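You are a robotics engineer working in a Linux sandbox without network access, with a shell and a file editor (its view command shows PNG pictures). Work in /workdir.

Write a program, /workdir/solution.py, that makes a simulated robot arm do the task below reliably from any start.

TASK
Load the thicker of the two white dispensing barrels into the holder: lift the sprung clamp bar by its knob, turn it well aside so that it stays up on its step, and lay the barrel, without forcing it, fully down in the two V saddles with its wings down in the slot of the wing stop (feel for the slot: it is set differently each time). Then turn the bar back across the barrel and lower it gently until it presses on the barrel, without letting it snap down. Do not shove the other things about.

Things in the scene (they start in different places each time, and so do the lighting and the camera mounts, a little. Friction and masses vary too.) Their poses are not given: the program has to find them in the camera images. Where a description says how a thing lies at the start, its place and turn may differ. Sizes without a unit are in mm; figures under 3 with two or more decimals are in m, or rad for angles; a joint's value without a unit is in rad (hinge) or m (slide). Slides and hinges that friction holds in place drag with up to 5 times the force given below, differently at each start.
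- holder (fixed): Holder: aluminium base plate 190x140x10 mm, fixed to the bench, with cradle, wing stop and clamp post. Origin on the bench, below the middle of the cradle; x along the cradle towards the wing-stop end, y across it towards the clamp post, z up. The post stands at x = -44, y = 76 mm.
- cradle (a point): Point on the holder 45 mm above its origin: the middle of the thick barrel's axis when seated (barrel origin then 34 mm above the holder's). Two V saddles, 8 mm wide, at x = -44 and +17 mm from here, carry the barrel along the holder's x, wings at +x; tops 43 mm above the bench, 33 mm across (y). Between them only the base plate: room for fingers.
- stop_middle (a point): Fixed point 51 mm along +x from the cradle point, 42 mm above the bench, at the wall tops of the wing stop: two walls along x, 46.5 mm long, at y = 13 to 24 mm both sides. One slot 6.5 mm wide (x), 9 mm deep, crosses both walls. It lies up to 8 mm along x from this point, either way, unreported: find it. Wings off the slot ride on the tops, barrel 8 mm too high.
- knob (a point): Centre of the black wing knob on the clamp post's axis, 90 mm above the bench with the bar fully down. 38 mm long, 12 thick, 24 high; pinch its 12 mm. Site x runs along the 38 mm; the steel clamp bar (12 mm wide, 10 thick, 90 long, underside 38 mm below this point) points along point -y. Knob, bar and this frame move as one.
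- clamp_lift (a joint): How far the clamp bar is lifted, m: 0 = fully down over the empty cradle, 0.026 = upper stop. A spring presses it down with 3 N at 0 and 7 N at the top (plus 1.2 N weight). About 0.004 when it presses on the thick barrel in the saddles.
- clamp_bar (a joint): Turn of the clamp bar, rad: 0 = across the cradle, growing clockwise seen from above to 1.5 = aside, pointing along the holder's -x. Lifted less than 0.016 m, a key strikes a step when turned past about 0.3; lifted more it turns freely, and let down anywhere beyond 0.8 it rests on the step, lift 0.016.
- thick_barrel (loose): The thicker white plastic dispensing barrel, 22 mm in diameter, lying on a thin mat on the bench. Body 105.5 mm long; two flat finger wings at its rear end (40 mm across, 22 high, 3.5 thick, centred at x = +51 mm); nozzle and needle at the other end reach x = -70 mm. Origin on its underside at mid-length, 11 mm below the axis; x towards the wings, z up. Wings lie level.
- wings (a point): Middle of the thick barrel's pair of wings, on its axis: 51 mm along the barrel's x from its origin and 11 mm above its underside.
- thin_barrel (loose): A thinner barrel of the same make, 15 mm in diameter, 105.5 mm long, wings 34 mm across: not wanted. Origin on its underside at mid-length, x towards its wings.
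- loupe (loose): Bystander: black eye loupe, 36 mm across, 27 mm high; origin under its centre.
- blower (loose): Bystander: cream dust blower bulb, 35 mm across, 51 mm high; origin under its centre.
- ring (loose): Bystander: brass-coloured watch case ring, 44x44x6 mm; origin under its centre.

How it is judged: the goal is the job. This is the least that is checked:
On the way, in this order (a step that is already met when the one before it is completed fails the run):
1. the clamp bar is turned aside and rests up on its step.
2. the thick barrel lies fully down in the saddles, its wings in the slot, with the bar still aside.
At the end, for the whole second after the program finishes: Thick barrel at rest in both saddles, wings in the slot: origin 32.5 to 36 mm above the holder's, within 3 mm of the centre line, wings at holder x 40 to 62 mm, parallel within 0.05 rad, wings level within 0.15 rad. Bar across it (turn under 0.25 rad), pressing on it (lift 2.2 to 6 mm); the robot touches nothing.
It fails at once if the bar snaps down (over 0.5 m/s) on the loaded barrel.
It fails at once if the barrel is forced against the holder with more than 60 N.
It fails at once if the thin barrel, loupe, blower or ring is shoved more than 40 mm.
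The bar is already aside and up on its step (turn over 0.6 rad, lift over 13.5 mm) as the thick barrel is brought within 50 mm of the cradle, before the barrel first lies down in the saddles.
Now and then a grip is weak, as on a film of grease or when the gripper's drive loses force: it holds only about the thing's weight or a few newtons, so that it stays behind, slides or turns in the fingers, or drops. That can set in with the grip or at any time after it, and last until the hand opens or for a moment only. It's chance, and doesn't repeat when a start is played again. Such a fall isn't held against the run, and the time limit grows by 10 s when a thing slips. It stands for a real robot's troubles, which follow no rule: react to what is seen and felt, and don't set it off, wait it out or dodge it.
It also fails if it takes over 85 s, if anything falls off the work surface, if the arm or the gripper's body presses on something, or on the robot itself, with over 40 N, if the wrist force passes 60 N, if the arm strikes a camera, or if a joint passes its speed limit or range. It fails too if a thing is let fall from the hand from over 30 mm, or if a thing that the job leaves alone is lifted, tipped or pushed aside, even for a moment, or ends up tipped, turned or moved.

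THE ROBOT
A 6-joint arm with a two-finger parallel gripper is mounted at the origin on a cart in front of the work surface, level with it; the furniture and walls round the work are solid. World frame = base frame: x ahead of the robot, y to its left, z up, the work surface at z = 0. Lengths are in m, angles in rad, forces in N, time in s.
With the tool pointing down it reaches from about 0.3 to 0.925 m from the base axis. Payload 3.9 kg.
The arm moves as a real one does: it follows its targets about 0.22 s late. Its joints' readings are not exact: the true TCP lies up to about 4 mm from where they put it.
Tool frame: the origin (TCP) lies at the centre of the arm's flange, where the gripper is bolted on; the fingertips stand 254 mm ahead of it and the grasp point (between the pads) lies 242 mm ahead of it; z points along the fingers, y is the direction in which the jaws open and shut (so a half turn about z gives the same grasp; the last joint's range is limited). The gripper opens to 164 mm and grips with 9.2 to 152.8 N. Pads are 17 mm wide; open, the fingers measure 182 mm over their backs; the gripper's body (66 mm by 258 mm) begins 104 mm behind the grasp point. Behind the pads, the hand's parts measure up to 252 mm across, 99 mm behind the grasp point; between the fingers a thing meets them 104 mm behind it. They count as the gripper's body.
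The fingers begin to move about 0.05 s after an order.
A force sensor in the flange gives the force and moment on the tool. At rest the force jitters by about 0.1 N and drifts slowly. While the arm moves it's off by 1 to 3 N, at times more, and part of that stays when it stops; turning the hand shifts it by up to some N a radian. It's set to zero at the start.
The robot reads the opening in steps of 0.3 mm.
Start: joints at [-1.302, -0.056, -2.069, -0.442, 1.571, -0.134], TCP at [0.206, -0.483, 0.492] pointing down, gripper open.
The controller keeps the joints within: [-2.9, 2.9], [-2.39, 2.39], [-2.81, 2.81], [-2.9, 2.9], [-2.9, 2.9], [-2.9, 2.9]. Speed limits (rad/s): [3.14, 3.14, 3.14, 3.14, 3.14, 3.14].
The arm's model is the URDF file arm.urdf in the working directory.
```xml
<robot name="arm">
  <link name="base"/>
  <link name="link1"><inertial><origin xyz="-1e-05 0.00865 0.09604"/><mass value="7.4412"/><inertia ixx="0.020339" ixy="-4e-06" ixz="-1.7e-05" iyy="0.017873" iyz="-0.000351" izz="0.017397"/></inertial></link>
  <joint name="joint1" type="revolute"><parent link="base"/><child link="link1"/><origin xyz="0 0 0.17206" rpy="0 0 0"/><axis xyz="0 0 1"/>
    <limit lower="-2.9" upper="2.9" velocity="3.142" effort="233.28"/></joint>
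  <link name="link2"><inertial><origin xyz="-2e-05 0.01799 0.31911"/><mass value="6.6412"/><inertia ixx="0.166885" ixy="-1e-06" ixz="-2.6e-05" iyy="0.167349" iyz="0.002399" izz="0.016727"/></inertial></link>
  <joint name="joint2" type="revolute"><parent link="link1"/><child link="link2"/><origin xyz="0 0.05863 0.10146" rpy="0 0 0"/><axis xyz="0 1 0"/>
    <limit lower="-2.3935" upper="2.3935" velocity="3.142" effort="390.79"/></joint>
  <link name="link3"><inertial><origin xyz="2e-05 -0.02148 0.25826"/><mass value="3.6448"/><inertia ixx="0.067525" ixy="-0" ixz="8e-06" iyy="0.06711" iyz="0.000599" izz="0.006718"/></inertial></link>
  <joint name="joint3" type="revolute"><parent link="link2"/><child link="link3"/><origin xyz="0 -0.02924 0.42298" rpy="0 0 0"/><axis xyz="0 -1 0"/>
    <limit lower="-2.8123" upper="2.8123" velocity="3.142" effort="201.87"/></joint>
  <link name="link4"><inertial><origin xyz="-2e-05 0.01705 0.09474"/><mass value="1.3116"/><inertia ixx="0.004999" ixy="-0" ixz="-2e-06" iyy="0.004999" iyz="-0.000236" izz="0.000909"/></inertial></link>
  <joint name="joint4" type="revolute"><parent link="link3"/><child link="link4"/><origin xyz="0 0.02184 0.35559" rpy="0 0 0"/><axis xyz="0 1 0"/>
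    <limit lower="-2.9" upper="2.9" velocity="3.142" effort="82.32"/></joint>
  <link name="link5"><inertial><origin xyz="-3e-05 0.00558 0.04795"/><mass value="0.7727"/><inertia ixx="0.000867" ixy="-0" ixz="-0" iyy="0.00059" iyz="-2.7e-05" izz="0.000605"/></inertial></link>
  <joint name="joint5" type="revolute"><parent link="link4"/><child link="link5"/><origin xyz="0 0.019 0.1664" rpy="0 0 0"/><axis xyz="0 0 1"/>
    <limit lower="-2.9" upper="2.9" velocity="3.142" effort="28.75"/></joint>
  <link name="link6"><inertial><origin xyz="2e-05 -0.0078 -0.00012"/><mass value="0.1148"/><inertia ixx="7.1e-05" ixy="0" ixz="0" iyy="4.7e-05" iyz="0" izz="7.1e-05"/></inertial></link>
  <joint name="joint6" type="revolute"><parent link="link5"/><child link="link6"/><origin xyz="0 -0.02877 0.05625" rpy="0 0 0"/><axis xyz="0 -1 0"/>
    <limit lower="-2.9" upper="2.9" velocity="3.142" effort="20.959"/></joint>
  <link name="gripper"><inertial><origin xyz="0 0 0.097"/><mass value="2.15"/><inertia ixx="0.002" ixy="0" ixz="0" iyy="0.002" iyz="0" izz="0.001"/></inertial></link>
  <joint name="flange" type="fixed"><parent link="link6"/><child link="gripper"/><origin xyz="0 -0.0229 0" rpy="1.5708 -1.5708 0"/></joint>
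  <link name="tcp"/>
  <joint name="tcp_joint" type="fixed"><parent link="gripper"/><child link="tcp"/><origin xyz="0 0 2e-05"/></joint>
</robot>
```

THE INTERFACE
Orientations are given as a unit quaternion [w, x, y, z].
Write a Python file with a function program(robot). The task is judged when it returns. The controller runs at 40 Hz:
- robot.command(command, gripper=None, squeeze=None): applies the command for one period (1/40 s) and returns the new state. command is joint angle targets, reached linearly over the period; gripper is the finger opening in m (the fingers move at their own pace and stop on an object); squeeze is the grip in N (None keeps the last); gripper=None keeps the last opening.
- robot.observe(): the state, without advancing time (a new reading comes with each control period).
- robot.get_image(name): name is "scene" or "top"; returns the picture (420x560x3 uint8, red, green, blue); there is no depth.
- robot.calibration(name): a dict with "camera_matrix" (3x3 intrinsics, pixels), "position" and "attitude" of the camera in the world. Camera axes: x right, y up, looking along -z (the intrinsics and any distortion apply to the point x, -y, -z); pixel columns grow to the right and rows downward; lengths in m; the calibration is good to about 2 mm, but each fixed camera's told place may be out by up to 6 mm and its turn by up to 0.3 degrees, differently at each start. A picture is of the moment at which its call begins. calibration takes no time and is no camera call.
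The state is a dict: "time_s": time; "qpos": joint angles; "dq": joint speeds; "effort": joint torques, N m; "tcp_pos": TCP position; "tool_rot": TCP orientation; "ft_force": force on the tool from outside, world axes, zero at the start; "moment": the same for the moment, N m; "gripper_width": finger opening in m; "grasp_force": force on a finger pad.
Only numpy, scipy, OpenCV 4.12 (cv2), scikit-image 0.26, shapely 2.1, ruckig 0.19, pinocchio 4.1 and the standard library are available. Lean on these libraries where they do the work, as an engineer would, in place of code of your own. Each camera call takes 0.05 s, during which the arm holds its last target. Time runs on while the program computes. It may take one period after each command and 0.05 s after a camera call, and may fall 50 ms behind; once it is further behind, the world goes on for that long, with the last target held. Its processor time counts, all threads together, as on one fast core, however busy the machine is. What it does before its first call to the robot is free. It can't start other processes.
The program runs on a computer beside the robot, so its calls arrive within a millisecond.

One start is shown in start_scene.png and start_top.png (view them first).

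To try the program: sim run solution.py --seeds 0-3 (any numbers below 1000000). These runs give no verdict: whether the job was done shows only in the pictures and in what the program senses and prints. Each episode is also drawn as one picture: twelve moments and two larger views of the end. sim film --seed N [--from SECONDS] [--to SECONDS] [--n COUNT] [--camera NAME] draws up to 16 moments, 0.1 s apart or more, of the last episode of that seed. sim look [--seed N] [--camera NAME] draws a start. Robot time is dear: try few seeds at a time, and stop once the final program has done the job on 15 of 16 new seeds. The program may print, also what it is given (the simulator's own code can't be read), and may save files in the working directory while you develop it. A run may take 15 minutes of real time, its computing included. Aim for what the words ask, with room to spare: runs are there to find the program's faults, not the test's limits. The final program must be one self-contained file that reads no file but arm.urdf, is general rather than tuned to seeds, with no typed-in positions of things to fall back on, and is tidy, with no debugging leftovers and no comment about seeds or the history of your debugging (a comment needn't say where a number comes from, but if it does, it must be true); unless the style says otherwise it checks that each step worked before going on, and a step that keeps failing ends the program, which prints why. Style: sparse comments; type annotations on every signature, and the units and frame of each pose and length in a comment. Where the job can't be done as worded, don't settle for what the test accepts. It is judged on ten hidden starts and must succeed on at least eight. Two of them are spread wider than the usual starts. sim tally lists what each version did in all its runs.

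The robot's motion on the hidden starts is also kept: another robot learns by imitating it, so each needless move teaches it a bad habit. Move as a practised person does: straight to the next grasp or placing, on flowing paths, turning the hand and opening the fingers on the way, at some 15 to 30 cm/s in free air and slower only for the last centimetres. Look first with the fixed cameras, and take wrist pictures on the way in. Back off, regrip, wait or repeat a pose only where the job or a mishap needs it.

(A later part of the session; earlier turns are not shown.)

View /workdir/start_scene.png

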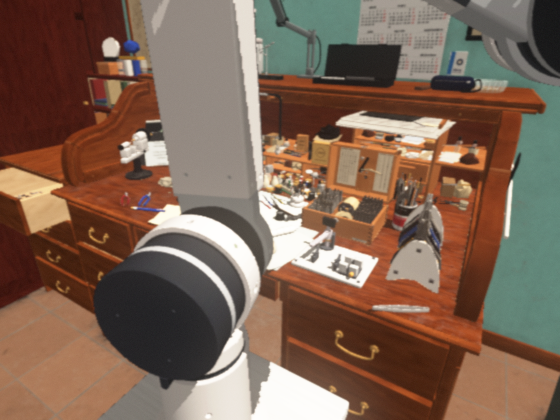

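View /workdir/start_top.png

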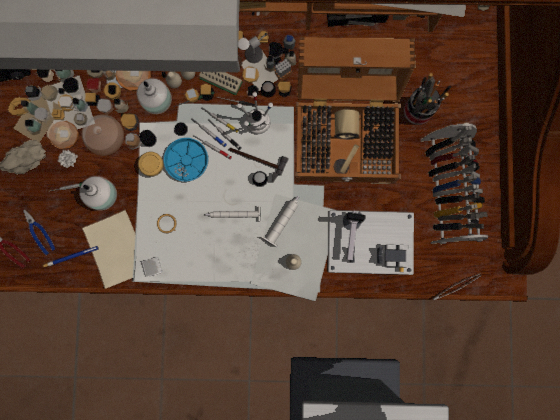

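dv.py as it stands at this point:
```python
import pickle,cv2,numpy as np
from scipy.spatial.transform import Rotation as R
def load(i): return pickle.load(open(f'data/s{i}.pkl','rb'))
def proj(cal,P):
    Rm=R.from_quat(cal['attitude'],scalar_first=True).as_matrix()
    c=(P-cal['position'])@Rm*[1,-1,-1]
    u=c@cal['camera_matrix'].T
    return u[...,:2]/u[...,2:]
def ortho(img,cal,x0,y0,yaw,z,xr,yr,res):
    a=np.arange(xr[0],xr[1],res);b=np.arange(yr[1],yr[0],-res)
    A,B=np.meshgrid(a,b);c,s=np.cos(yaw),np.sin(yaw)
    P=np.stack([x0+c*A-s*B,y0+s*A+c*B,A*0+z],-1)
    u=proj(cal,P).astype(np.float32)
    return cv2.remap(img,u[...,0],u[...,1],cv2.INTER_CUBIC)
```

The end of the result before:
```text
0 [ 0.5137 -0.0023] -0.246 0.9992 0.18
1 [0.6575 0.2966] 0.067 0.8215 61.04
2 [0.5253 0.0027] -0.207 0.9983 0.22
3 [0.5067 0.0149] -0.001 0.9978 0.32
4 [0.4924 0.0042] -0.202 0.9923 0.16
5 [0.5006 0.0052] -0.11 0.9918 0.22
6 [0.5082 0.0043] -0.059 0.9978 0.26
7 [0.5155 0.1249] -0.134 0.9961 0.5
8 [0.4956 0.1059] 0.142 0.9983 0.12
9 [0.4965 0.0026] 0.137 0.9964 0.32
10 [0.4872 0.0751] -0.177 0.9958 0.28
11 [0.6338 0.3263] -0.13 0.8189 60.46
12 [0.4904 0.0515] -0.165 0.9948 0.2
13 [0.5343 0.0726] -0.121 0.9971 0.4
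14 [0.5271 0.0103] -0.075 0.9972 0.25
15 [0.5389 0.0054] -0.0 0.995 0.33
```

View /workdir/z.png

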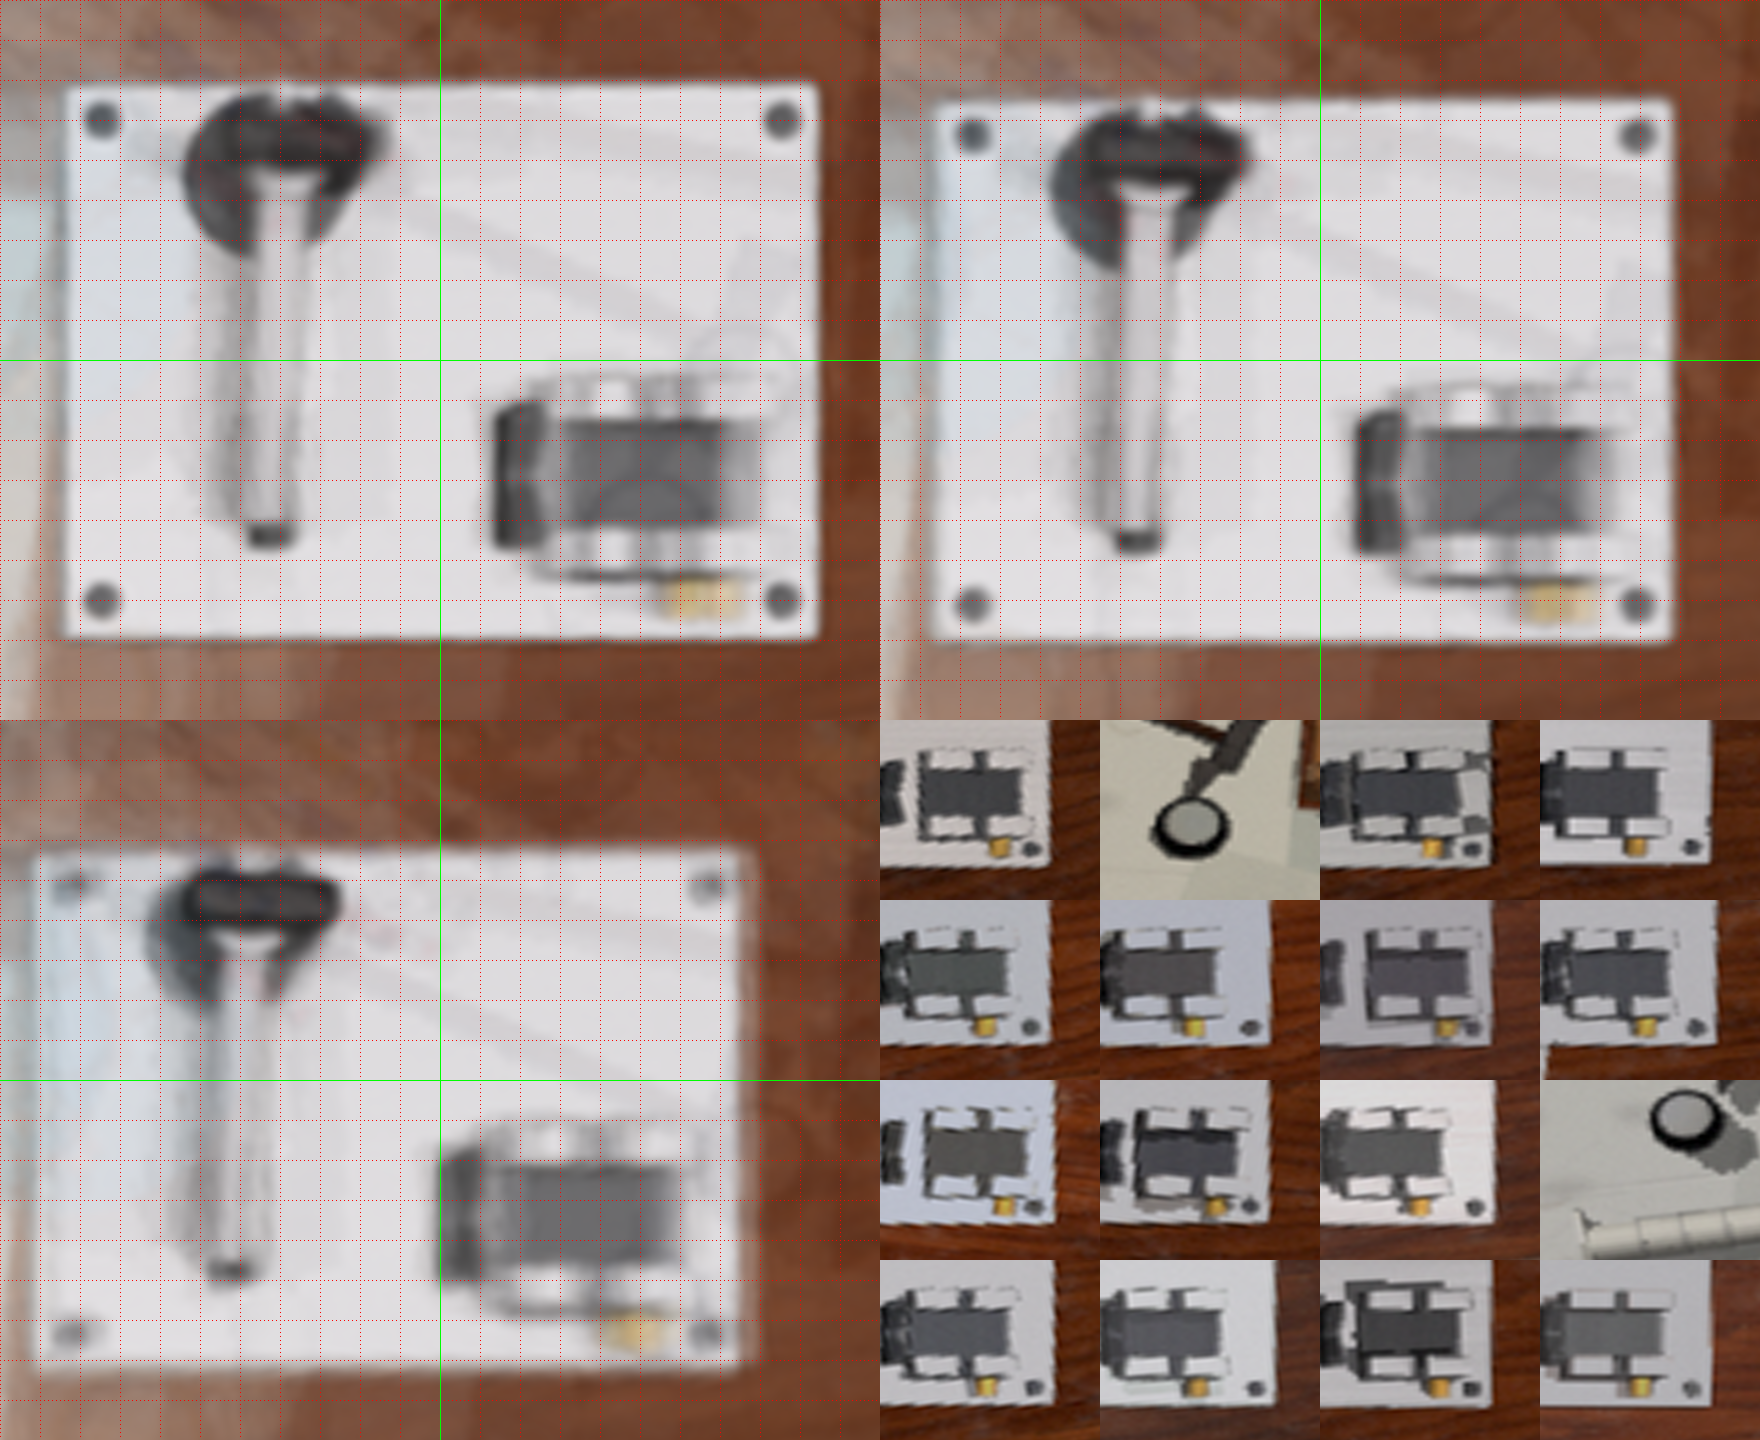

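```bash
cd /workdir; cat > p_head.py <<'E'
"""Loads the thick dispensing barrel into the holder and clamps it.

Units are m, rad, N and s. Poses are in the world (robot base) frame unless a comment says otherwise.
"""
from __future__ import annotations

import os

os.environ.setdefault("OPENBLAS_NUM_THREADS", "1")

from dataclasses import dataclass
from typing import Any, Callable, Sequence

import cv2
import numpy as np
import pinocchio as pin
from scipy import ndimage, optimize
from scipy.spatial import cKDTree
from scipy.spatial.transform import Rotation

cv2.setNumThreads(1)
Array = np.ndarray

# Holder frame, m.
PLATE_TOP = 0.010
SCREWS = np.array([[x, 0.030 + y, PLATE_TOP] for x in (-0.085, 0.085) for y in (-0.060, 0.060)])
KNOB = np.array([-0.044, 0.076, 0.090])
SEAT_Z = 0.045
STOP_X, STOP_TOP, STOP_PLAY = 0.051, 0.042, 0.008

# Barrel frame, m.
THICK, THIN = 0.022, 0.015
WINGS_X = 0.051
WING_SPAN = {THICK: 0.040, THIN: 0.034}
E
cat > p_vis.py <<'E'


class Failure(Exception):
    """A step could not be done."""


def wrap(angle: float, period: float = 2 * np.pi) -> float:
    return (angle + period / 2) % period - period / 2


def heading(angle: float) -> Array:
    return np.array([np.cos(angle), np.sin(angle), 0.0])


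@dataclass
class Pose:
    """An upright frame: origin in m and turn about z in rad, in the world."""
    origin: Array
    yaw: float

    def to_world(self, local: Sequence[float] | Array) -> Array:
        c, s = np.cos(self.yaw), np.sin(self.yaw)
        return np.asarray(local) @ np.array([[c, s, 0], [-s, c, 0], [0, 0, 1]]) + self.origin

    def to_local(self, world: Array) -> Array:
        return Pose(np.zeros(3), -self.yaw).to_world(world - self.origin)


def grid(xs: Sequence[float] | Array, ys: Sequence[float] | Array, z: float) -> Array:
    x, y = np.meshgrid(xs, ys, indexing="ij")
    return np.stack([x, y, np.full_like(x, z)], axis=-1)


class View:
    """A calibrated picture that is read at world points (m)."""

    def __init__(self, frames: list[Array], calibration: dict[str, Any]) -> None:
        self.rgb = np.mean(frames, axis=0, dtype=np.float32)
        self.grey = np.log(self.rgb.mean(axis=2) + 10)
        self.position = np.asarray(calibration["position"])
        attitude = Rotation.from_quat(calibration["attitude"], scalar_first=True).as_matrix()
        self.projection = np.asarray(calibration["camera_matrix"]) @ np.diag([1, -1, -1]) @ attitude.T

    def read(self, points: Array, image: Array | None = None) -> Array:
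        image = self.grey if image is None else image
        rays = (points - self.position) @ self.projection.T
        pixels = (rays[..., :2] / rays[..., 2:]).astype(np.float32).reshape(-1, points.shape[-2], 2)
        values = cv2.remap(image, pixels, None, cv2.INTER_CUBIC, borderMode=cv2.BORDER_REPLICATE)
        return values.reshape(points.shape[:-1] + image.shape[2:])


# The part of the bench that is searched: world x and y ranges, m.
BENCH_X, BENCH_Y = (0.34, 0.76), (-0.26, 0.62)


def holder_likeness(view: View, pose: Pose) -> float:
    """Correlation of the picture with the holder's light and dark parts, leaving out the bar."""
    dark = np.vstack([grid(np.linspace(0.042, 0.060, 4), [-0.006, 0, 0.006], 0.015).reshape(-1, 3),
                      grid([0.017], np.linspace(-0.012, 0.012, 4), 0.038).reshape(-1, 3),
                      KNOB + grid([-0.004, 0, 0.004], [-0.003, 0.003], 0.012).reshape(-1, 3), SCREWS])
    light = np.vstack([grid(np.linspace(0.0, 0.085, 5), [0.040, 0.060, 0.078], PLATE_TOP).reshape(-1, 3),
                       grid([-0.085, -0.072, -0.012], np.linspace(-0.018, 0.040, 4), PLATE_TOP).reshape(-1, 3),
                       grid(np.linspace(-0.070, 0.010, 5), [-0.033], PLATE_TOP).reshape(-1, 3)])
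    values = view.read(pose.to_world(np.vstack([dark, light])))
    return float(np.corrcoef(values, np.r_[np.zeros(len(dark)), np.ones(len(light))])[0, 1])


def find_holder(view: View) -> Pose:
    """Locates the holder by the four dark screws in the corners of its plate."""
    step = 0.001
    points = grid(np.arange(*BENCH_X, step), np.arange(*BENCH_Y, step), PLATE_TOP)
    grey = view.read(points)
    ring = cv2.getStructuringElement(cv2.MORPH_ELLIPSE, (13, 13))
    spots = cv2.GaussianBlur(cv2.morphologyEx(grey, cv2.MORPH_BLACKHAT, ring), (0, 0), 2.0)
    spots = spots - cv2.GaussianBlur(spots, (0, 0), 4.0)
    on_light = cv2.dilate(grey, ring) > np.percentile(grey, 95) - 0.8
    peaks = points[(spots == cv2.dilate(spots, ring)) & (spots > 0.06) & on_light][:, :2] @ [1, 1j]
    model = SCREWS[:, :2] @ [1, 1j]
    tree = cKDTree(np.c_[peaks.real, peaks.imag])
    candidates = []
    for a, b in ((0, 2), (1, 3)):
        side = model[b] - model[a]
        i, j = np.nonzero(np.abs(np.abs(peaks[None] - peaks[:, None]) - abs(side)) < 0.003)
        turn = np.exp(1j * np.angle((peaks[j] - peaks[i]) / side))
        origin = (peaks[i] + peaks[j] - turn * (model[a] + model[b])) / 2
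        corners = origin[:, None] + turn[:, None] * model
        matched = (tree.query(np.stack([corners.real, corners.imag], axis=-1))[0] < 0.003).sum(axis=1) >= 3
        candidates += [Pose(np.array([o.real, o.imag, 0]), float(np.angle(t)))
                       for o, t in zip(origin[matched], turn[matched])]
    scores = [holder_likeness(view, pose) for pose in candidates]
    if not scores or max(scores) < 0.55:
        raise Failure("the holder is not to be seen")
    best = candidates[int(np.argmax(scores))]

    def misfit(p: Array) -> float:
        at = Pose(best.origin + [p[0] * step, p[1] * step, 0], best.yaw + p[2] * 0.01).to_world(SCREWS)
        return -ndimage.map_coordinates(spots, ((at - points[0, 0])[:, :2] / step).T, prefilter=False).sum()

    p = optimize.minimize(misfit, np.zeros(3), method="Nelder-Mead",
                          options={"initial_simplex": np.vstack([np.zeros(3), np.eye(3)]), "xatol": 0.03}).x
    return Pose(best.origin + [p[0] * step, p[1] * step, 0], best.yaw + p[2] * 0.01)


def guess_slot(view: View, holder: Pose) -> float:
    """Where to try the slot first (holder x, m): the dark gap in the two light wall tops."""
    xs = STOP_X + np.arange(-STOP_PLAY, STOP_PLAY + 1e-4, 0.00025)
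    ys = [-0.021, -0.0185, -0.016, 0.016, 0.0185, 0.021]

    def tops(shift: float) -> Array:
        return view.read(holder.to_world(grid(xs + shift, ys, STOP_TOP))).mean(axis=1)

    gap = sum(tops(s) for s in (-0.0065, -0.005, 0.005, 0.0065)) / 4 - sum(tops(s) for s in (-0.002, 0, 0.002)) / 3
    return float(xs[np.argmax(gap)])


def barrel_outline(diameter: float) -> list[tuple[Array, Array]]:
    """For each side of a barrel: points on its rim and points just inside (barrel frame from the axis, m)."""
    xs = np.arange(-0.046, 0.047, 0.002)
    r = diameter / 2
    return [(grid(xs, [s * r], 0)[:, 0], grid(xs, [s * (r - 0.004)], 0)[:, 0]) for s in (-1, 1)]


def barrel_candidates(view: View, diameter: float, floor: float, count: int) -> list[Pose]:
    """Places where a light strip of the barrel's size has a darker rim along both sides."""
    step = 0.0015
    points = grid(np.arange(*BENCH_X, 0.001), np.arange(*BENCH_Y, 0.001), floor + diameter / 2)
    return []
E
cat > b1.py <<'E'
exec(open('p_head.py').read()+open('p_vis.py').read())
from dv import load
import time
for i in range(16):
    d=load(i);v=View(d['top'],d['top_cal']);t=time.process_time();h=find_holder(v)
    print(i,h.to_world([0,.03,0]).round(4),round(h.yaw+np.pi/2,3),round(holder_likeness(v,h),2),round(guess_slot(v,h)*1e3,1),round(time.process_time()-t,2))
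E
python b1.py
```

```text
0 [ 0.5138 -0.0025  0.    ] -0.246 0.94 55.3 0.13
1 [0.5104 0.0334 0.    ] 0.222 0.88 48.5 0.16
2 [0.5255 0.0024 0.    ] -0.207 0.9 51.5 0.11
3 [0.5068 0.0147 0.    ] -0.0 0.97 44.8 0.12
4 [0.4925 0.004  0.    ] -0.202 0.91 49.0 0.11
5 [0.5008 0.005  0.    ] -0.11 0.93 44.0 0.1
6 [0.5083 0.0039 0.    ] -0.059 0.96 58.5 0.08
7 [0.5156 0.1247 0.    ] -0.134 0.93 47.8 0.11
8 [0.4958 0.1057 0.    ] 0.142 0.94 57.0 0.11
9 [0.4965 0.0024 0.    ] 0.137 0.95 54.3 0.09
10 [0.4873 0.0749 0.    ] -0.178 0.96 45.8 0.09
11 [ 0.5134 -0.0009  0.    ] -0.236 0.87 44.2 0.11
12 [0.4905 0.0514 0.    ] -0.166 0.92 49.0 0.09
13 [0.5345 0.0725 0.    ] -0.121 0.97 44.5 0.1
14 [0.5274 0.0101 0.    ] -0.075 0.95 55.5 0.11
15 [0.539  0.0053 0.    ] 0.0 0.95 47.0 0.09
```

```bash
cd /workdir; python - <<'E'
s=open('p_vis.py').read()
s=s[:s.index('def barrel_outline')]
s+='''def strip_candidates(view: View, axis_z: float, count: int) -> list[Pose]:
    """Places where a barrel-long white strip has a darker rim along both sides."""
    step = 0.0015
    middle = np.array([np.mean(BENCH_X), np.mean(BENCH_Y), axis_z])
    points = grid(np.arange(*BENCH_X, step), np.arange(*BENCH_Y, step), axis_z)
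    grey = view.read(points)
    darkest = view.read(points, np.log(view.rgb.min(axis=2) + 10))
    white = (darkest > np.percentile(darkest, 95) - 0.3).astype(np.float32)
    size = np.hypot(np.ptp(BENCH_X), np.ptp(BENCH_Y))
    found = []
    for yaw in np.arange(0, np.pi, np.pi / 48):
        c, s = np.cos(yaw), np.sin(yaw)
        extent = np.array([abs(c) * np.ptp(BENCH_X) + abs(s) * np.ptp(BENCH_Y),
                           abs(s) * np.ptp(BENCH_X) + abs(c) * np.ptp(BENCH_Y)])
        frame = Pose(Pose(middle, yaw).to_world(np.r_[-extent / 2, 0]), yaw)
        corner = (frame.origin - points[0, 0]) / step
        warp = np.array([[c, s, corner[1]], [-s, c, corner[0]]])
        g, w = (cv2.warpAffine(image, warp, (int(extent[1] / step), int(extent[0] / step)),
                               flags=cv2.INTER_LINEAR | cv2.WARP_INVERSE_MAP) for image in (grey, white))
        g = cv2.blur(g, (1, 5))
        inside = cv2.blur(w, (5, 61))
        for half in (5, 7):
            sides = [cv2.blur(np.clip(np.roll(g, k * (half - 3), 1) - np.roll(g, k * half, 1), -0.1, 0.15), (1, 61))
                     for k in (-1, 1)]
            score = np.minimum(*sides) * inside ** 2
            for _ in range(2):
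                _, value, _, (col, row) = cv2.minMaxLoc(score)
                found.append((value, Pose(frame.to_world([row * step, col * step, 0]), yaw)))
                cv2.circle(score, (col, row), 15, 0, -1)
    kept: list[Pose] = []
    for _, pose in sorted(found, key=lambda item: -item[0]):
        if len(kept) < count and all(np.any(np.abs(k.to_local(pose.origin))[:2] > [0.05, 0.012]) for k in kept):
            kept.append(pose)
            print(round(_,3),end=' ')
    return kept
'''
open('p_vis.py','w').write(s)
E
cat > b1.py <<'E'
exec(open('p_head.py').read()+open('p_vis.py').read())
from dv import load
import time
T=[]
for i in range(16):
    d=load(i);v=View(d['top'],d['top_cal']);t=time.process_time();c=strip_candidates(v,.012,4)
    print(i,round(time.process_time()-t,2))
    T.append(np.hstack([v.read(p.to_world(grid(np.arange(-.09,.09,.0004),np.arange(-.025,.025,.0005),0)),v.rgb).transpose(1,0,2) for p in c]))
cv2.imwrite('z.png',np.vstack(T)[...,::-1]*1.2)
E
python b1.py
```

View /workdir/z.png

```text
0.147 0.136 0.124 0.081 0 0.56
0.147 0.125 0.112 0.093 1 0.55
0.15 0.129 0.124 0.084 2 0.57
0.15 0.123 0.114 0.084 3 0.56
0.139 0.137 0.126 0.087 4 0.56
0.148 0.124 0.116 0.095 5 0.55
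0.129 0.126 0.122 0.121 6 0.58
0.145 0.139 0.123 0.09 7 0.57
0.14 0.125 0.119 0.098 8 0.55
0.143 0.131 0.121 0.079 9 0.53
0.149 0.133 0.121 0.08 10 0.45
0.131 0.125 0.106 0.105 11 0.4
0.133 0.122 0.12 0.098 12 0.41
0.147 0.124 0.121 0.081 13 0.39
0.147 0.141 0.123 0.086 14 0.38
0.148 0.12 0.108 0.108 15 0.39
[ WARN:0@8.820] global loadsave.cpp:1063 imwrite_ Unsupported depth image for selected encoder is fallbacked to CV_8U.
```

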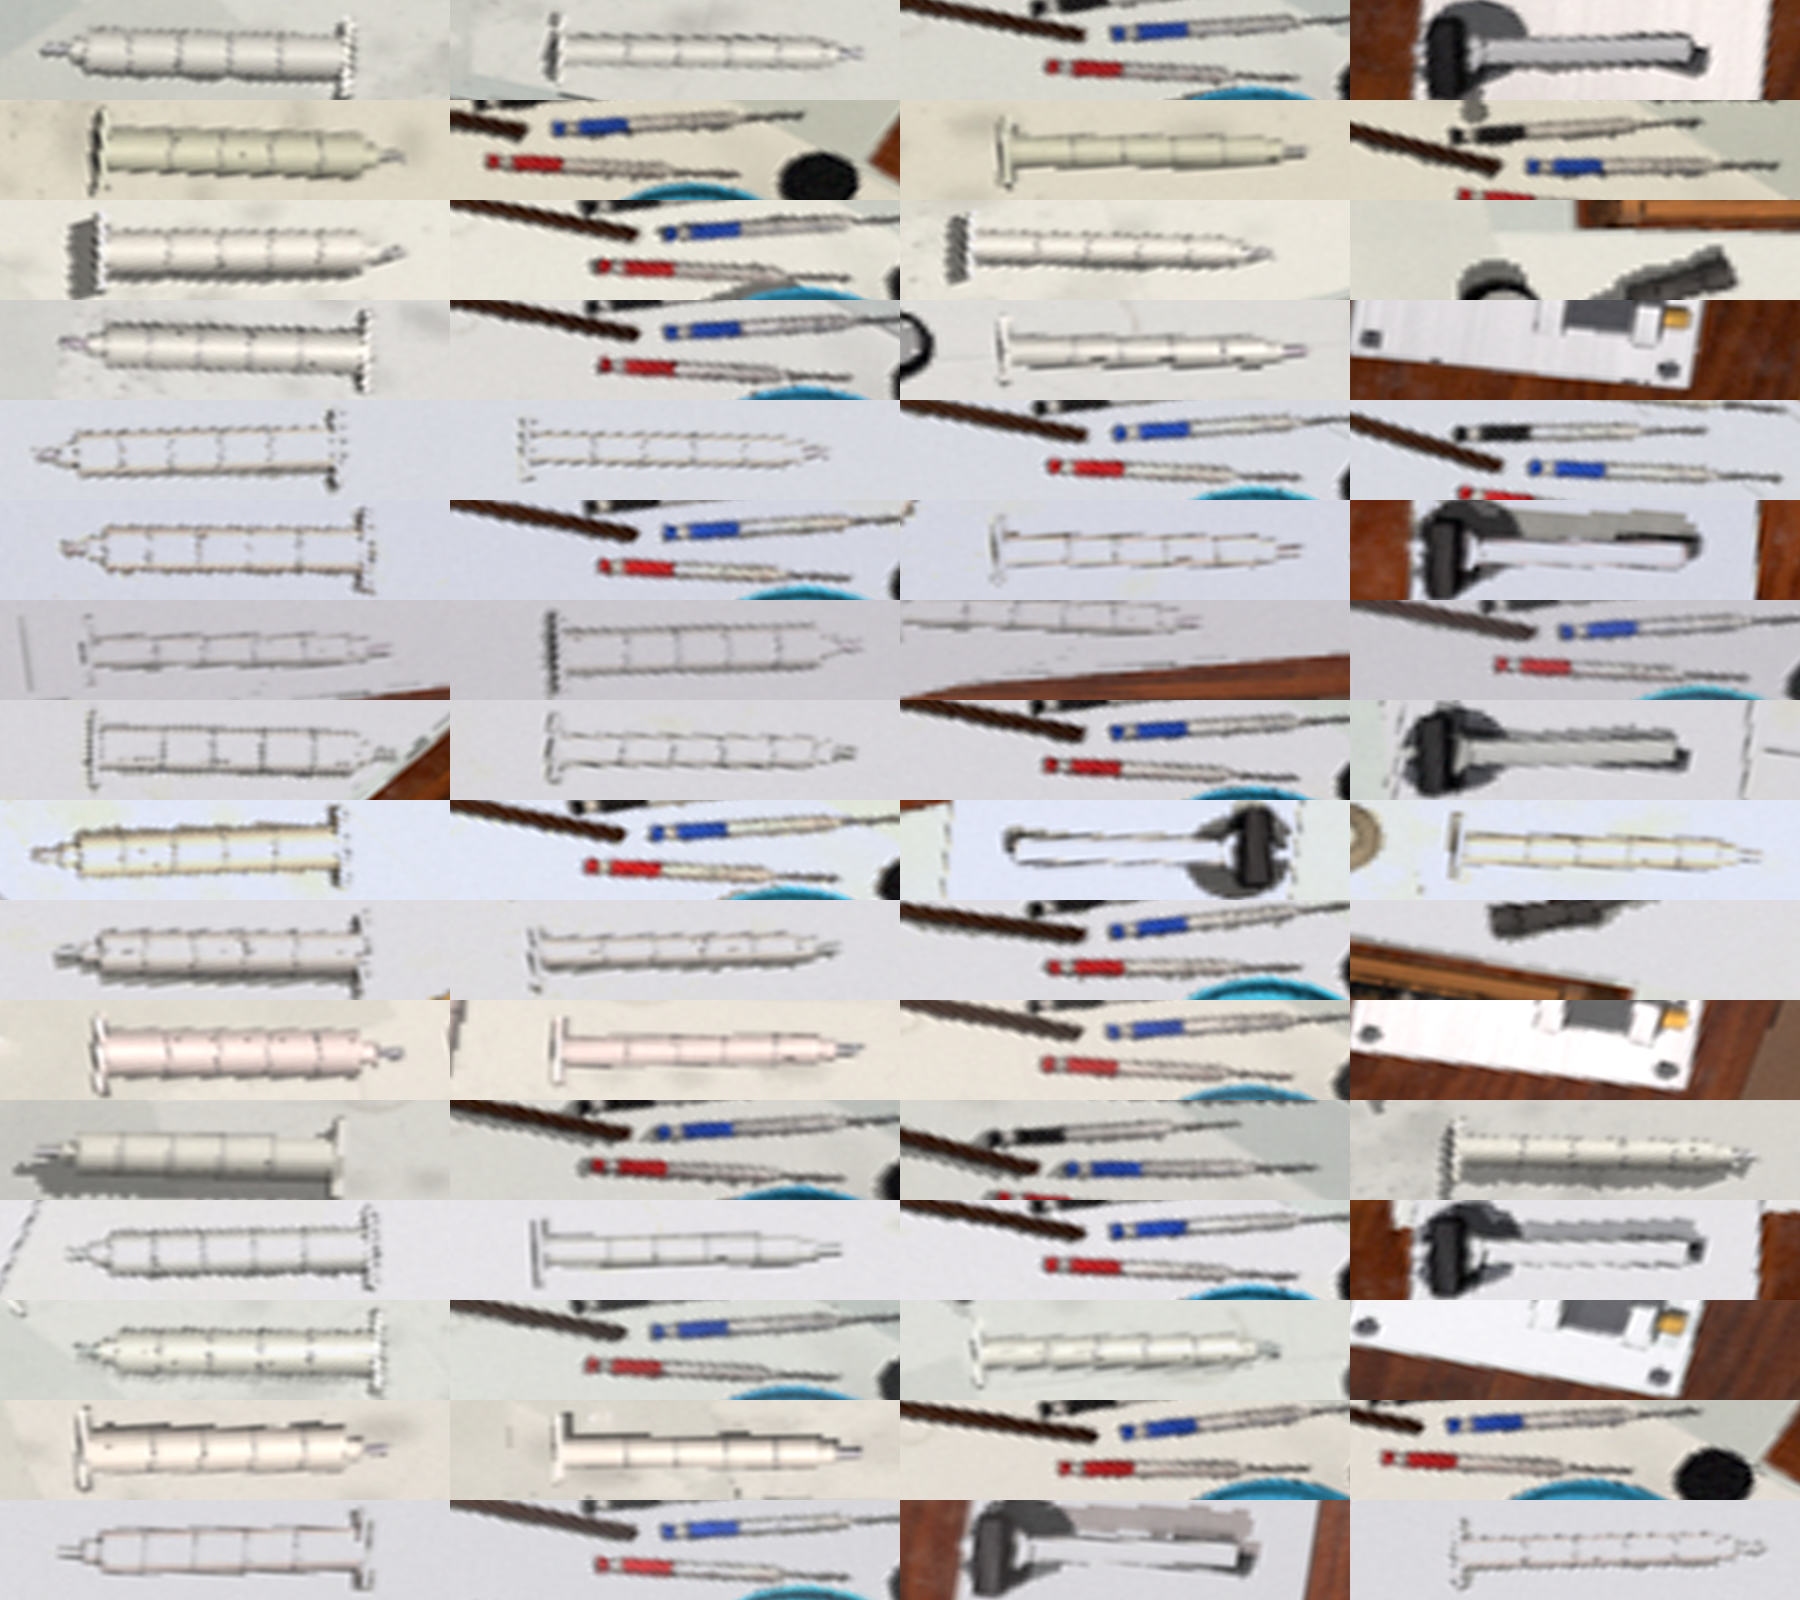

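```bash
cd /workdir; sed -i '/print(round(_,3)/d' p_vis.py; cat >> p_vis.py <<'E'


def barrel_likeness(view: View, frame: Pose, shifts: Array, diameter: float) -> Array:
    """Scores a barrel whose axis frame is `frame` moved by each row of `shifts` (its x, y in m, turn in rad)."""
    r = diameter / 2

    def shade(xs: Sequence[float] | Array, ys: Sequence[float] | Array, z: float = 0.0) -> Array:
        local = grid(xs, ys, z)
        moved = np.broadcast_to(local, (len(shifts),) + local.shape).copy()
        dx, dy, turn = shifts.T[:, :, None, None]
        moved[..., 0] += dx - turn * local[..., 1]
        moved[..., 1] += dy + turn * local[..., 0]
        return view.read(frame.to_world(moved).reshape(len(shifts), -1, 3)).reshape(moved.shape[:-1])

    def soft(contrast: Array, scale: float) -> Array:
        return np.tanh(contrast / scale)

    body = shade(np.linspace(-0.047, 0.045, 24), [-r, 0.004 - r, 0, r - 0.004, r]).reshape(-1, 4, 6, 5).mean(axis=2)
    rim = soft(np.minimum(body[..., [1, 3]], body[..., [2]]) - body[..., [0, 4]], 0.15).mean(axis=(1, 2))
    marks = shade((MARKS_X[:, None] + [-0.0035, 0, 0.0035]).ravel(), np.linspace(-0.6, 0.6, 5) * r, 0.9 * r)
    marks = marks.mean(axis=2).reshape(-1, len(MARKS_X), 3)
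    marks = soft(np.minimum(marks[..., 0], marks[..., 2]) - marks[..., 1], 0.1).mean(axis=1)
    across = np.linspace(r + 0.003, WING_SPAN[diameter] / 2 - 0.001, 4)
    wings = shade(WINGS_X + np.array([-0.003, -0.0015, 0, 0.0015, 0.003]), np.r_[-across, across])
    wings = soft(np.ptp(wings.reshape(-1, 5, 2, 4).mean(axis=3), axis=1), 0.15).mean(axis=1)
    nozzle = shade(np.linspace(-0.068, -0.062, 4), [-0.007, -0.0015, 0, 0.0015, 0.007]).mean(axis=1)
    needle = soft(nozzle[:, [0, 4]].max(axis=1) - nozzle[:, 1:4].mean(axis=1), 0.1)
    uneven = soft(np.ptp(body[..., 2], axis=1), 0.4)
    return 2 * rim + 1.5 * marks + 0.7 * wings + 0.4 * needle - uneven


def fit_barrel(view: View, strip: Pose, diameter: float, floor: float) -> tuple[float, Pose]:
    """Best score and axis frame of a barrel near a strip, lying on a surface at height `floor` (m)."""
    axis_z = floor + diameter / 2
    sight = strip.origin - view.position
    start = view.position + sight * (axis_z - view.position[2]) / sight[2]
    fits = []
    for yaw in (strip.yaw, strip.yaw + np.pi):
        pose = Pose(start, yaw)
        for reach, counts in (((0, 0.005, 0.06), (1, 7, 5)), ((0.024, 0, 0), (41, 1, 1)),
                              ((0.001, 0.0015, 0.02), (3, 5, 5)), ((0.001, 0, 0), (9, 1, 1))):
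            axes = [np.linspace(-a, a, n) for a, n in zip(reach, counts)]
            shifts = np.stack(np.meshgrid(*axes), axis=-1).reshape(-1, 3)
            scores = barrel_likeness(view, pose, shifts, diameter)
            dx, dy, turn = shifts[np.argmax(scores)]
            pose = Pose(pose.to_world([dx, dy, 0]), pose.yaw + turn)
        fits.append((float(scores.max()), pose))
    if DEBUG: print([round(f[0],2) for f in fits],end='')
    return max(fits, key=lambda fit: fit[0])
E
cat >> p_head.py <<'E'
MARKS_X = np.array([-0.038, -0.018, 0.002, 0.022])
DEBUG=0
E
cat > b1.py <<'E'
exec(open('p_head.py').read()+open('p_vis.py').read())
from dv import load
import time
DEBUG=1
T=[];M={THICK:[],THIN:[]}
for i in range(16):
    d=load(i);v=View(d['top'],d['top_cal']);c=strip_candidates(v,.012,6);t=time.process_time()
    F=[]
    for p in c:
        F.append(max([(*fit_barrel(v,p,D,.001),D) for D in(THICK,THIN)],key=lambda f:f[0]));print(' | ',end='')
    F.sort(key=lambda f:-f[0])
    print('\n',i,round(time.process_time()-t,2),[(round(f[0],2),f[2]) for f in F])
    F=sorted(F[:2],key=lambda f:-f[2])
    T.append(np.hstack([v.read(p.to_world(grid(np.arange(-.09,.09,.0004),np.arange(-.025,.025,.0005),0)),v.rgb).transpose(1,0,2) for _,p,D in F]))
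    for _,p,D in F: M[D].append(v.read(p.to_world(grid(np.arange(-.09,.09,.0001),np.arange(-.025,.025,.0001),0)),v.rgb).transpose(1,0,2))
m=np.vstack([np.mean(M[D],0) for D in M]);m=(m-100)*2.2;m[::4,::100]=(255,0,0);m[50::100,::4]=(255,0,0)
cv2.imwrite('z.png',np.vstack([np.hstack([np.vstack(T[:8]),np.vstack(T[8:])])*1.2,m])[...,::-1].clip(0,255).astype(np.uint8))
E
python b1.py
```

View /workdir/z.png

```text
[3.96, 3.06][3.85, 2.95] | [1.55, 2.16][2.91, 3.89] | [1.16, 1.76][2.14, 2.41] | [1.1, 1.64][2.49, 2.83] | [1.63, 1.44][1.37, 1.31] | [1.82, 1.78][2.32, 1.64] | 
 0 0.09 [(3.96, 0.022), (3.89, 0.015), (2.83, 0.015), (2.41, 0.015), (2.32, 0.015), (1.63, 0.022)]
[1.9, 3.25][2.82, 3.91] | [2.7, 2.27][2.07, 2.68] | [1.24, 1.88][2.88, 3.79] | [1.64, 1.68][2.96, 2.34] | [2.55, 2.63][1.85, 2.18] | [2.34, 1.67][1.84, 1.48] | 
 1 0.11 [(3.91, 0.015), (3.79, 0.015), (2.96, 0.015), (2.7, 0.022), (2.63, 0.022), (2.34, 0.022)]
[3.04, 4.11][2.73, 4.04] | [1.41, 1.65][2.42, 2.43] | [2.05, 2.49][3.09, 4.11] | [1.65, 2.08][1.48, 1.94] | [2.31, 2.14][1.94, 1.68] | [1.54, 1.4][2.01, 1.47] | 
 2 0.09 [(4.11, 0.015), (4.11, 0.022), (2.43, 0.015), (2.31, 0.022), (2.08, 0.022), (2.01, 0.015)]
[3.52, 2.06][4.0, 2.75] | [1.75, 1.92][2.49, 2.47] | [1.47, 1.8][2.77, 3.45] | [1.93, 1.46][1.5, 1.26] | [0.5, 1.44][2.2, 2.95] | [2.13, 1.95][1.65, 1.62] | 
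 3 0.11 [(4.0, 0.015), (3.45, 0.015), (2.95, 0.015), (2.49, 0.015), (2.13, 0.022), (1.93, 0.022)]
[4.07, 2.84][3.05, 1.86] | [1.76, 2.17][2.81, 3.81] | [1.51, 1.42][2.33, 2.54] | [1.27, 1.45][2.57, 2.37] | [1.09, 1.21][1.39, 2.2] | [2.23, 1.83][1.76, 1.64] | 
 4 0.09 [(4.07, 0.022), (3.81, 0.015), (2.57, 0.015), (2.54, 0.015), (2.23, 0.022), (2.2, 0.015)]
[4.09, 2.83][3.17, 2.16] | [1.52, 1.52][2.33, 2.56] | [1.64, 2.23][3.05, 3.56] | [1.52, 1.72][1.48, 2.51] | [1.88, 1.93][2.05, 1.87] | [1.69, 1.94][2.06, 2.06] | 
 5 0.09 [(4.09, 0.022), (3.56, 0.015), (2.56, 0.015), (2.51, 0.015), (2.06, 0.015), (2.05, 0.015)]
[1.87, 2.16][2.93, 3.39] | [2.84, 3.78][2.32, 3.07] | [1.79, 2.21][1.69, 1.91] | [1.53, 2.03][2.13, 2.35] | [1.18, 1.23][1.38, 2.11] | [1.91, 1.84][1.97, 2.18] | 
 6 0.11 [(3.78, 0.022), (3.39, 0.015), (2.35, 0.015), (2.21, 0.022), (2.18, 0.015), (2.11, 0.015)]
[3.51, 4.17][2.85, 3.54] | [1.97, 2.72][3.28, 3.92] | [1.98, 2.14][2.78, 2.61] | [0.02, 0.9][1.46, 2.9] | [2.11, 1.38][2.0, 1.41] | [2.11, 1.7][1.78, 1.5] | 
 7 0.09 [(4.17, 0.022), (3.92, 0.015), (2.9, 0.015), (2.78, 0.015), (2.11, 0.022), (2.11, 0.022)]
[4.08, 2.53][3.68, 2.55] | [1.72, 2.15][2.37, 2.39] | [1.79, 0.65][2.39, 1.76] | [1.43, 2.01][3.0, 3.75] | [1.8, 1.44][1.24, 1.21] | [1.89, 2.13][2.09, 2.11] | 
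 8 0.15 [(4.08, 0.022), (3.75, 0.015), (2.39, 0.015), (2.39, 0.015), (2.13, 0.022), (1.8, 0.022)]
[4.04, 2.86][3.84, 2.97] | [1.4, 1.99][2.69, 3.62] | [2.3, 2.31][2.39, 2.31] | [1.53, 1.5][1.3, 1.28] | [1.59, 1.64][1.81, 1.78] | [2.02, 1.98][1.23, 2.01] | 
 9 0.1 [(4.04, 0.022), (3.62, 0.015), (2.39, 0.015), (2.02, 0.022), (1.81, 0.015), (1.53, 0.022)]
[2.9, 3.74][2.69, 3.89] | [1.36, 1.95][2.64, 3.41] | [1.85, 2.05][2.35, 2.32] | [2.04, 1.7][1.44, 1.14] | [1.86, 1.47][1.95, 1.81] | [1.57, 1.42][1.29, 0.98] | 
 10 0.09 [(3.89, 0.015), (3.41, 0.015), (2.35, 0.015), (2.04, 0.022), (1.95, 0.015), (1.57, 0.022)]
[3.56, 3.05][3.67, 2.34] | [2.45, 2.08][2.73, 2.39] | [1.42, 1.33][2.59, 2.42] | [2.66, 2.7][3.16, 3.7] | [2.48, 2.2][2.28, 1.93] | [2.35, 2.37][2.25, 2.44] | 
 11 0.12 [(3.7, 0.015), (3.67, 0.015), (2.73, 0.015), (2.59, 0.015), (2.48, 0.022), (2.44, 0.015)]
[4.02, 2.6][3.95, 2.88] | [1.18, 1.92][2.44, 3.56] | [1.92, 2.05][3.15, 2.87] | [1.64, 1.5][1.36, 2.3] | [2.06, 1.86][2.34, 1.75] | [2.22, 1.8][1.93, 1.94] | 
 12 0.1 [(4.02, 0.022), (3.56, 0.015), (3.15, 0.015), (2.34, 0.015), (2.3, 0.015), (2.22, 0.022)]
[3.84, 2.56][3.88, 3.07] | [1.78, 2.17][2.29, 2.4] | [1.93, 2.3][2.73, 3.47] | [2.0, 1.63][1.5, 1.0] | [1.74, 1.98][1.88, 1.63] | [1.36, 1.58][1.96, 1.8] | 
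 13 0.14 [(3.88, 0.015), (3.47, 0.015), (2.4, 0.015), (2.0, 0.022), (1.98, 0.022), (1.96, 0.015)]
[3.16, 4.0][3.04, 3.92] | [2.45, 2.78][3.35, 4.0] | [1.56, 1.91][2.4, 2.7] | [2.48, 2.04][2.04, 2.3] | [2.19, 2.12][1.91, 2.09] | [1.9, 2.6][1.26, 2.06] | 
 14 0.09 [(4.0, 0.022), (4.0, 0.015), (2.7, 0.015), (2.6, 0.022), (2.48, 0.022), (2.19, 0.022)]
[3.85, 2.41][3.09, 2.31] | [1.42, 1.67][2.23, 2.42] | [1.18, 1.31][2.55, 2.37] | [1.38, 2.19][2.6, 3.61] | [2.33, 1.93][1.8, 1.62] | [1.41, 1.65][1.87, 1.79] | 
 15 0.09 [(3.85, 0.022), (3.61, 0.015), (2.55, 0.015), (2.42, 0.015), (2.33, 0.022), (1.87, 0.015)]
```

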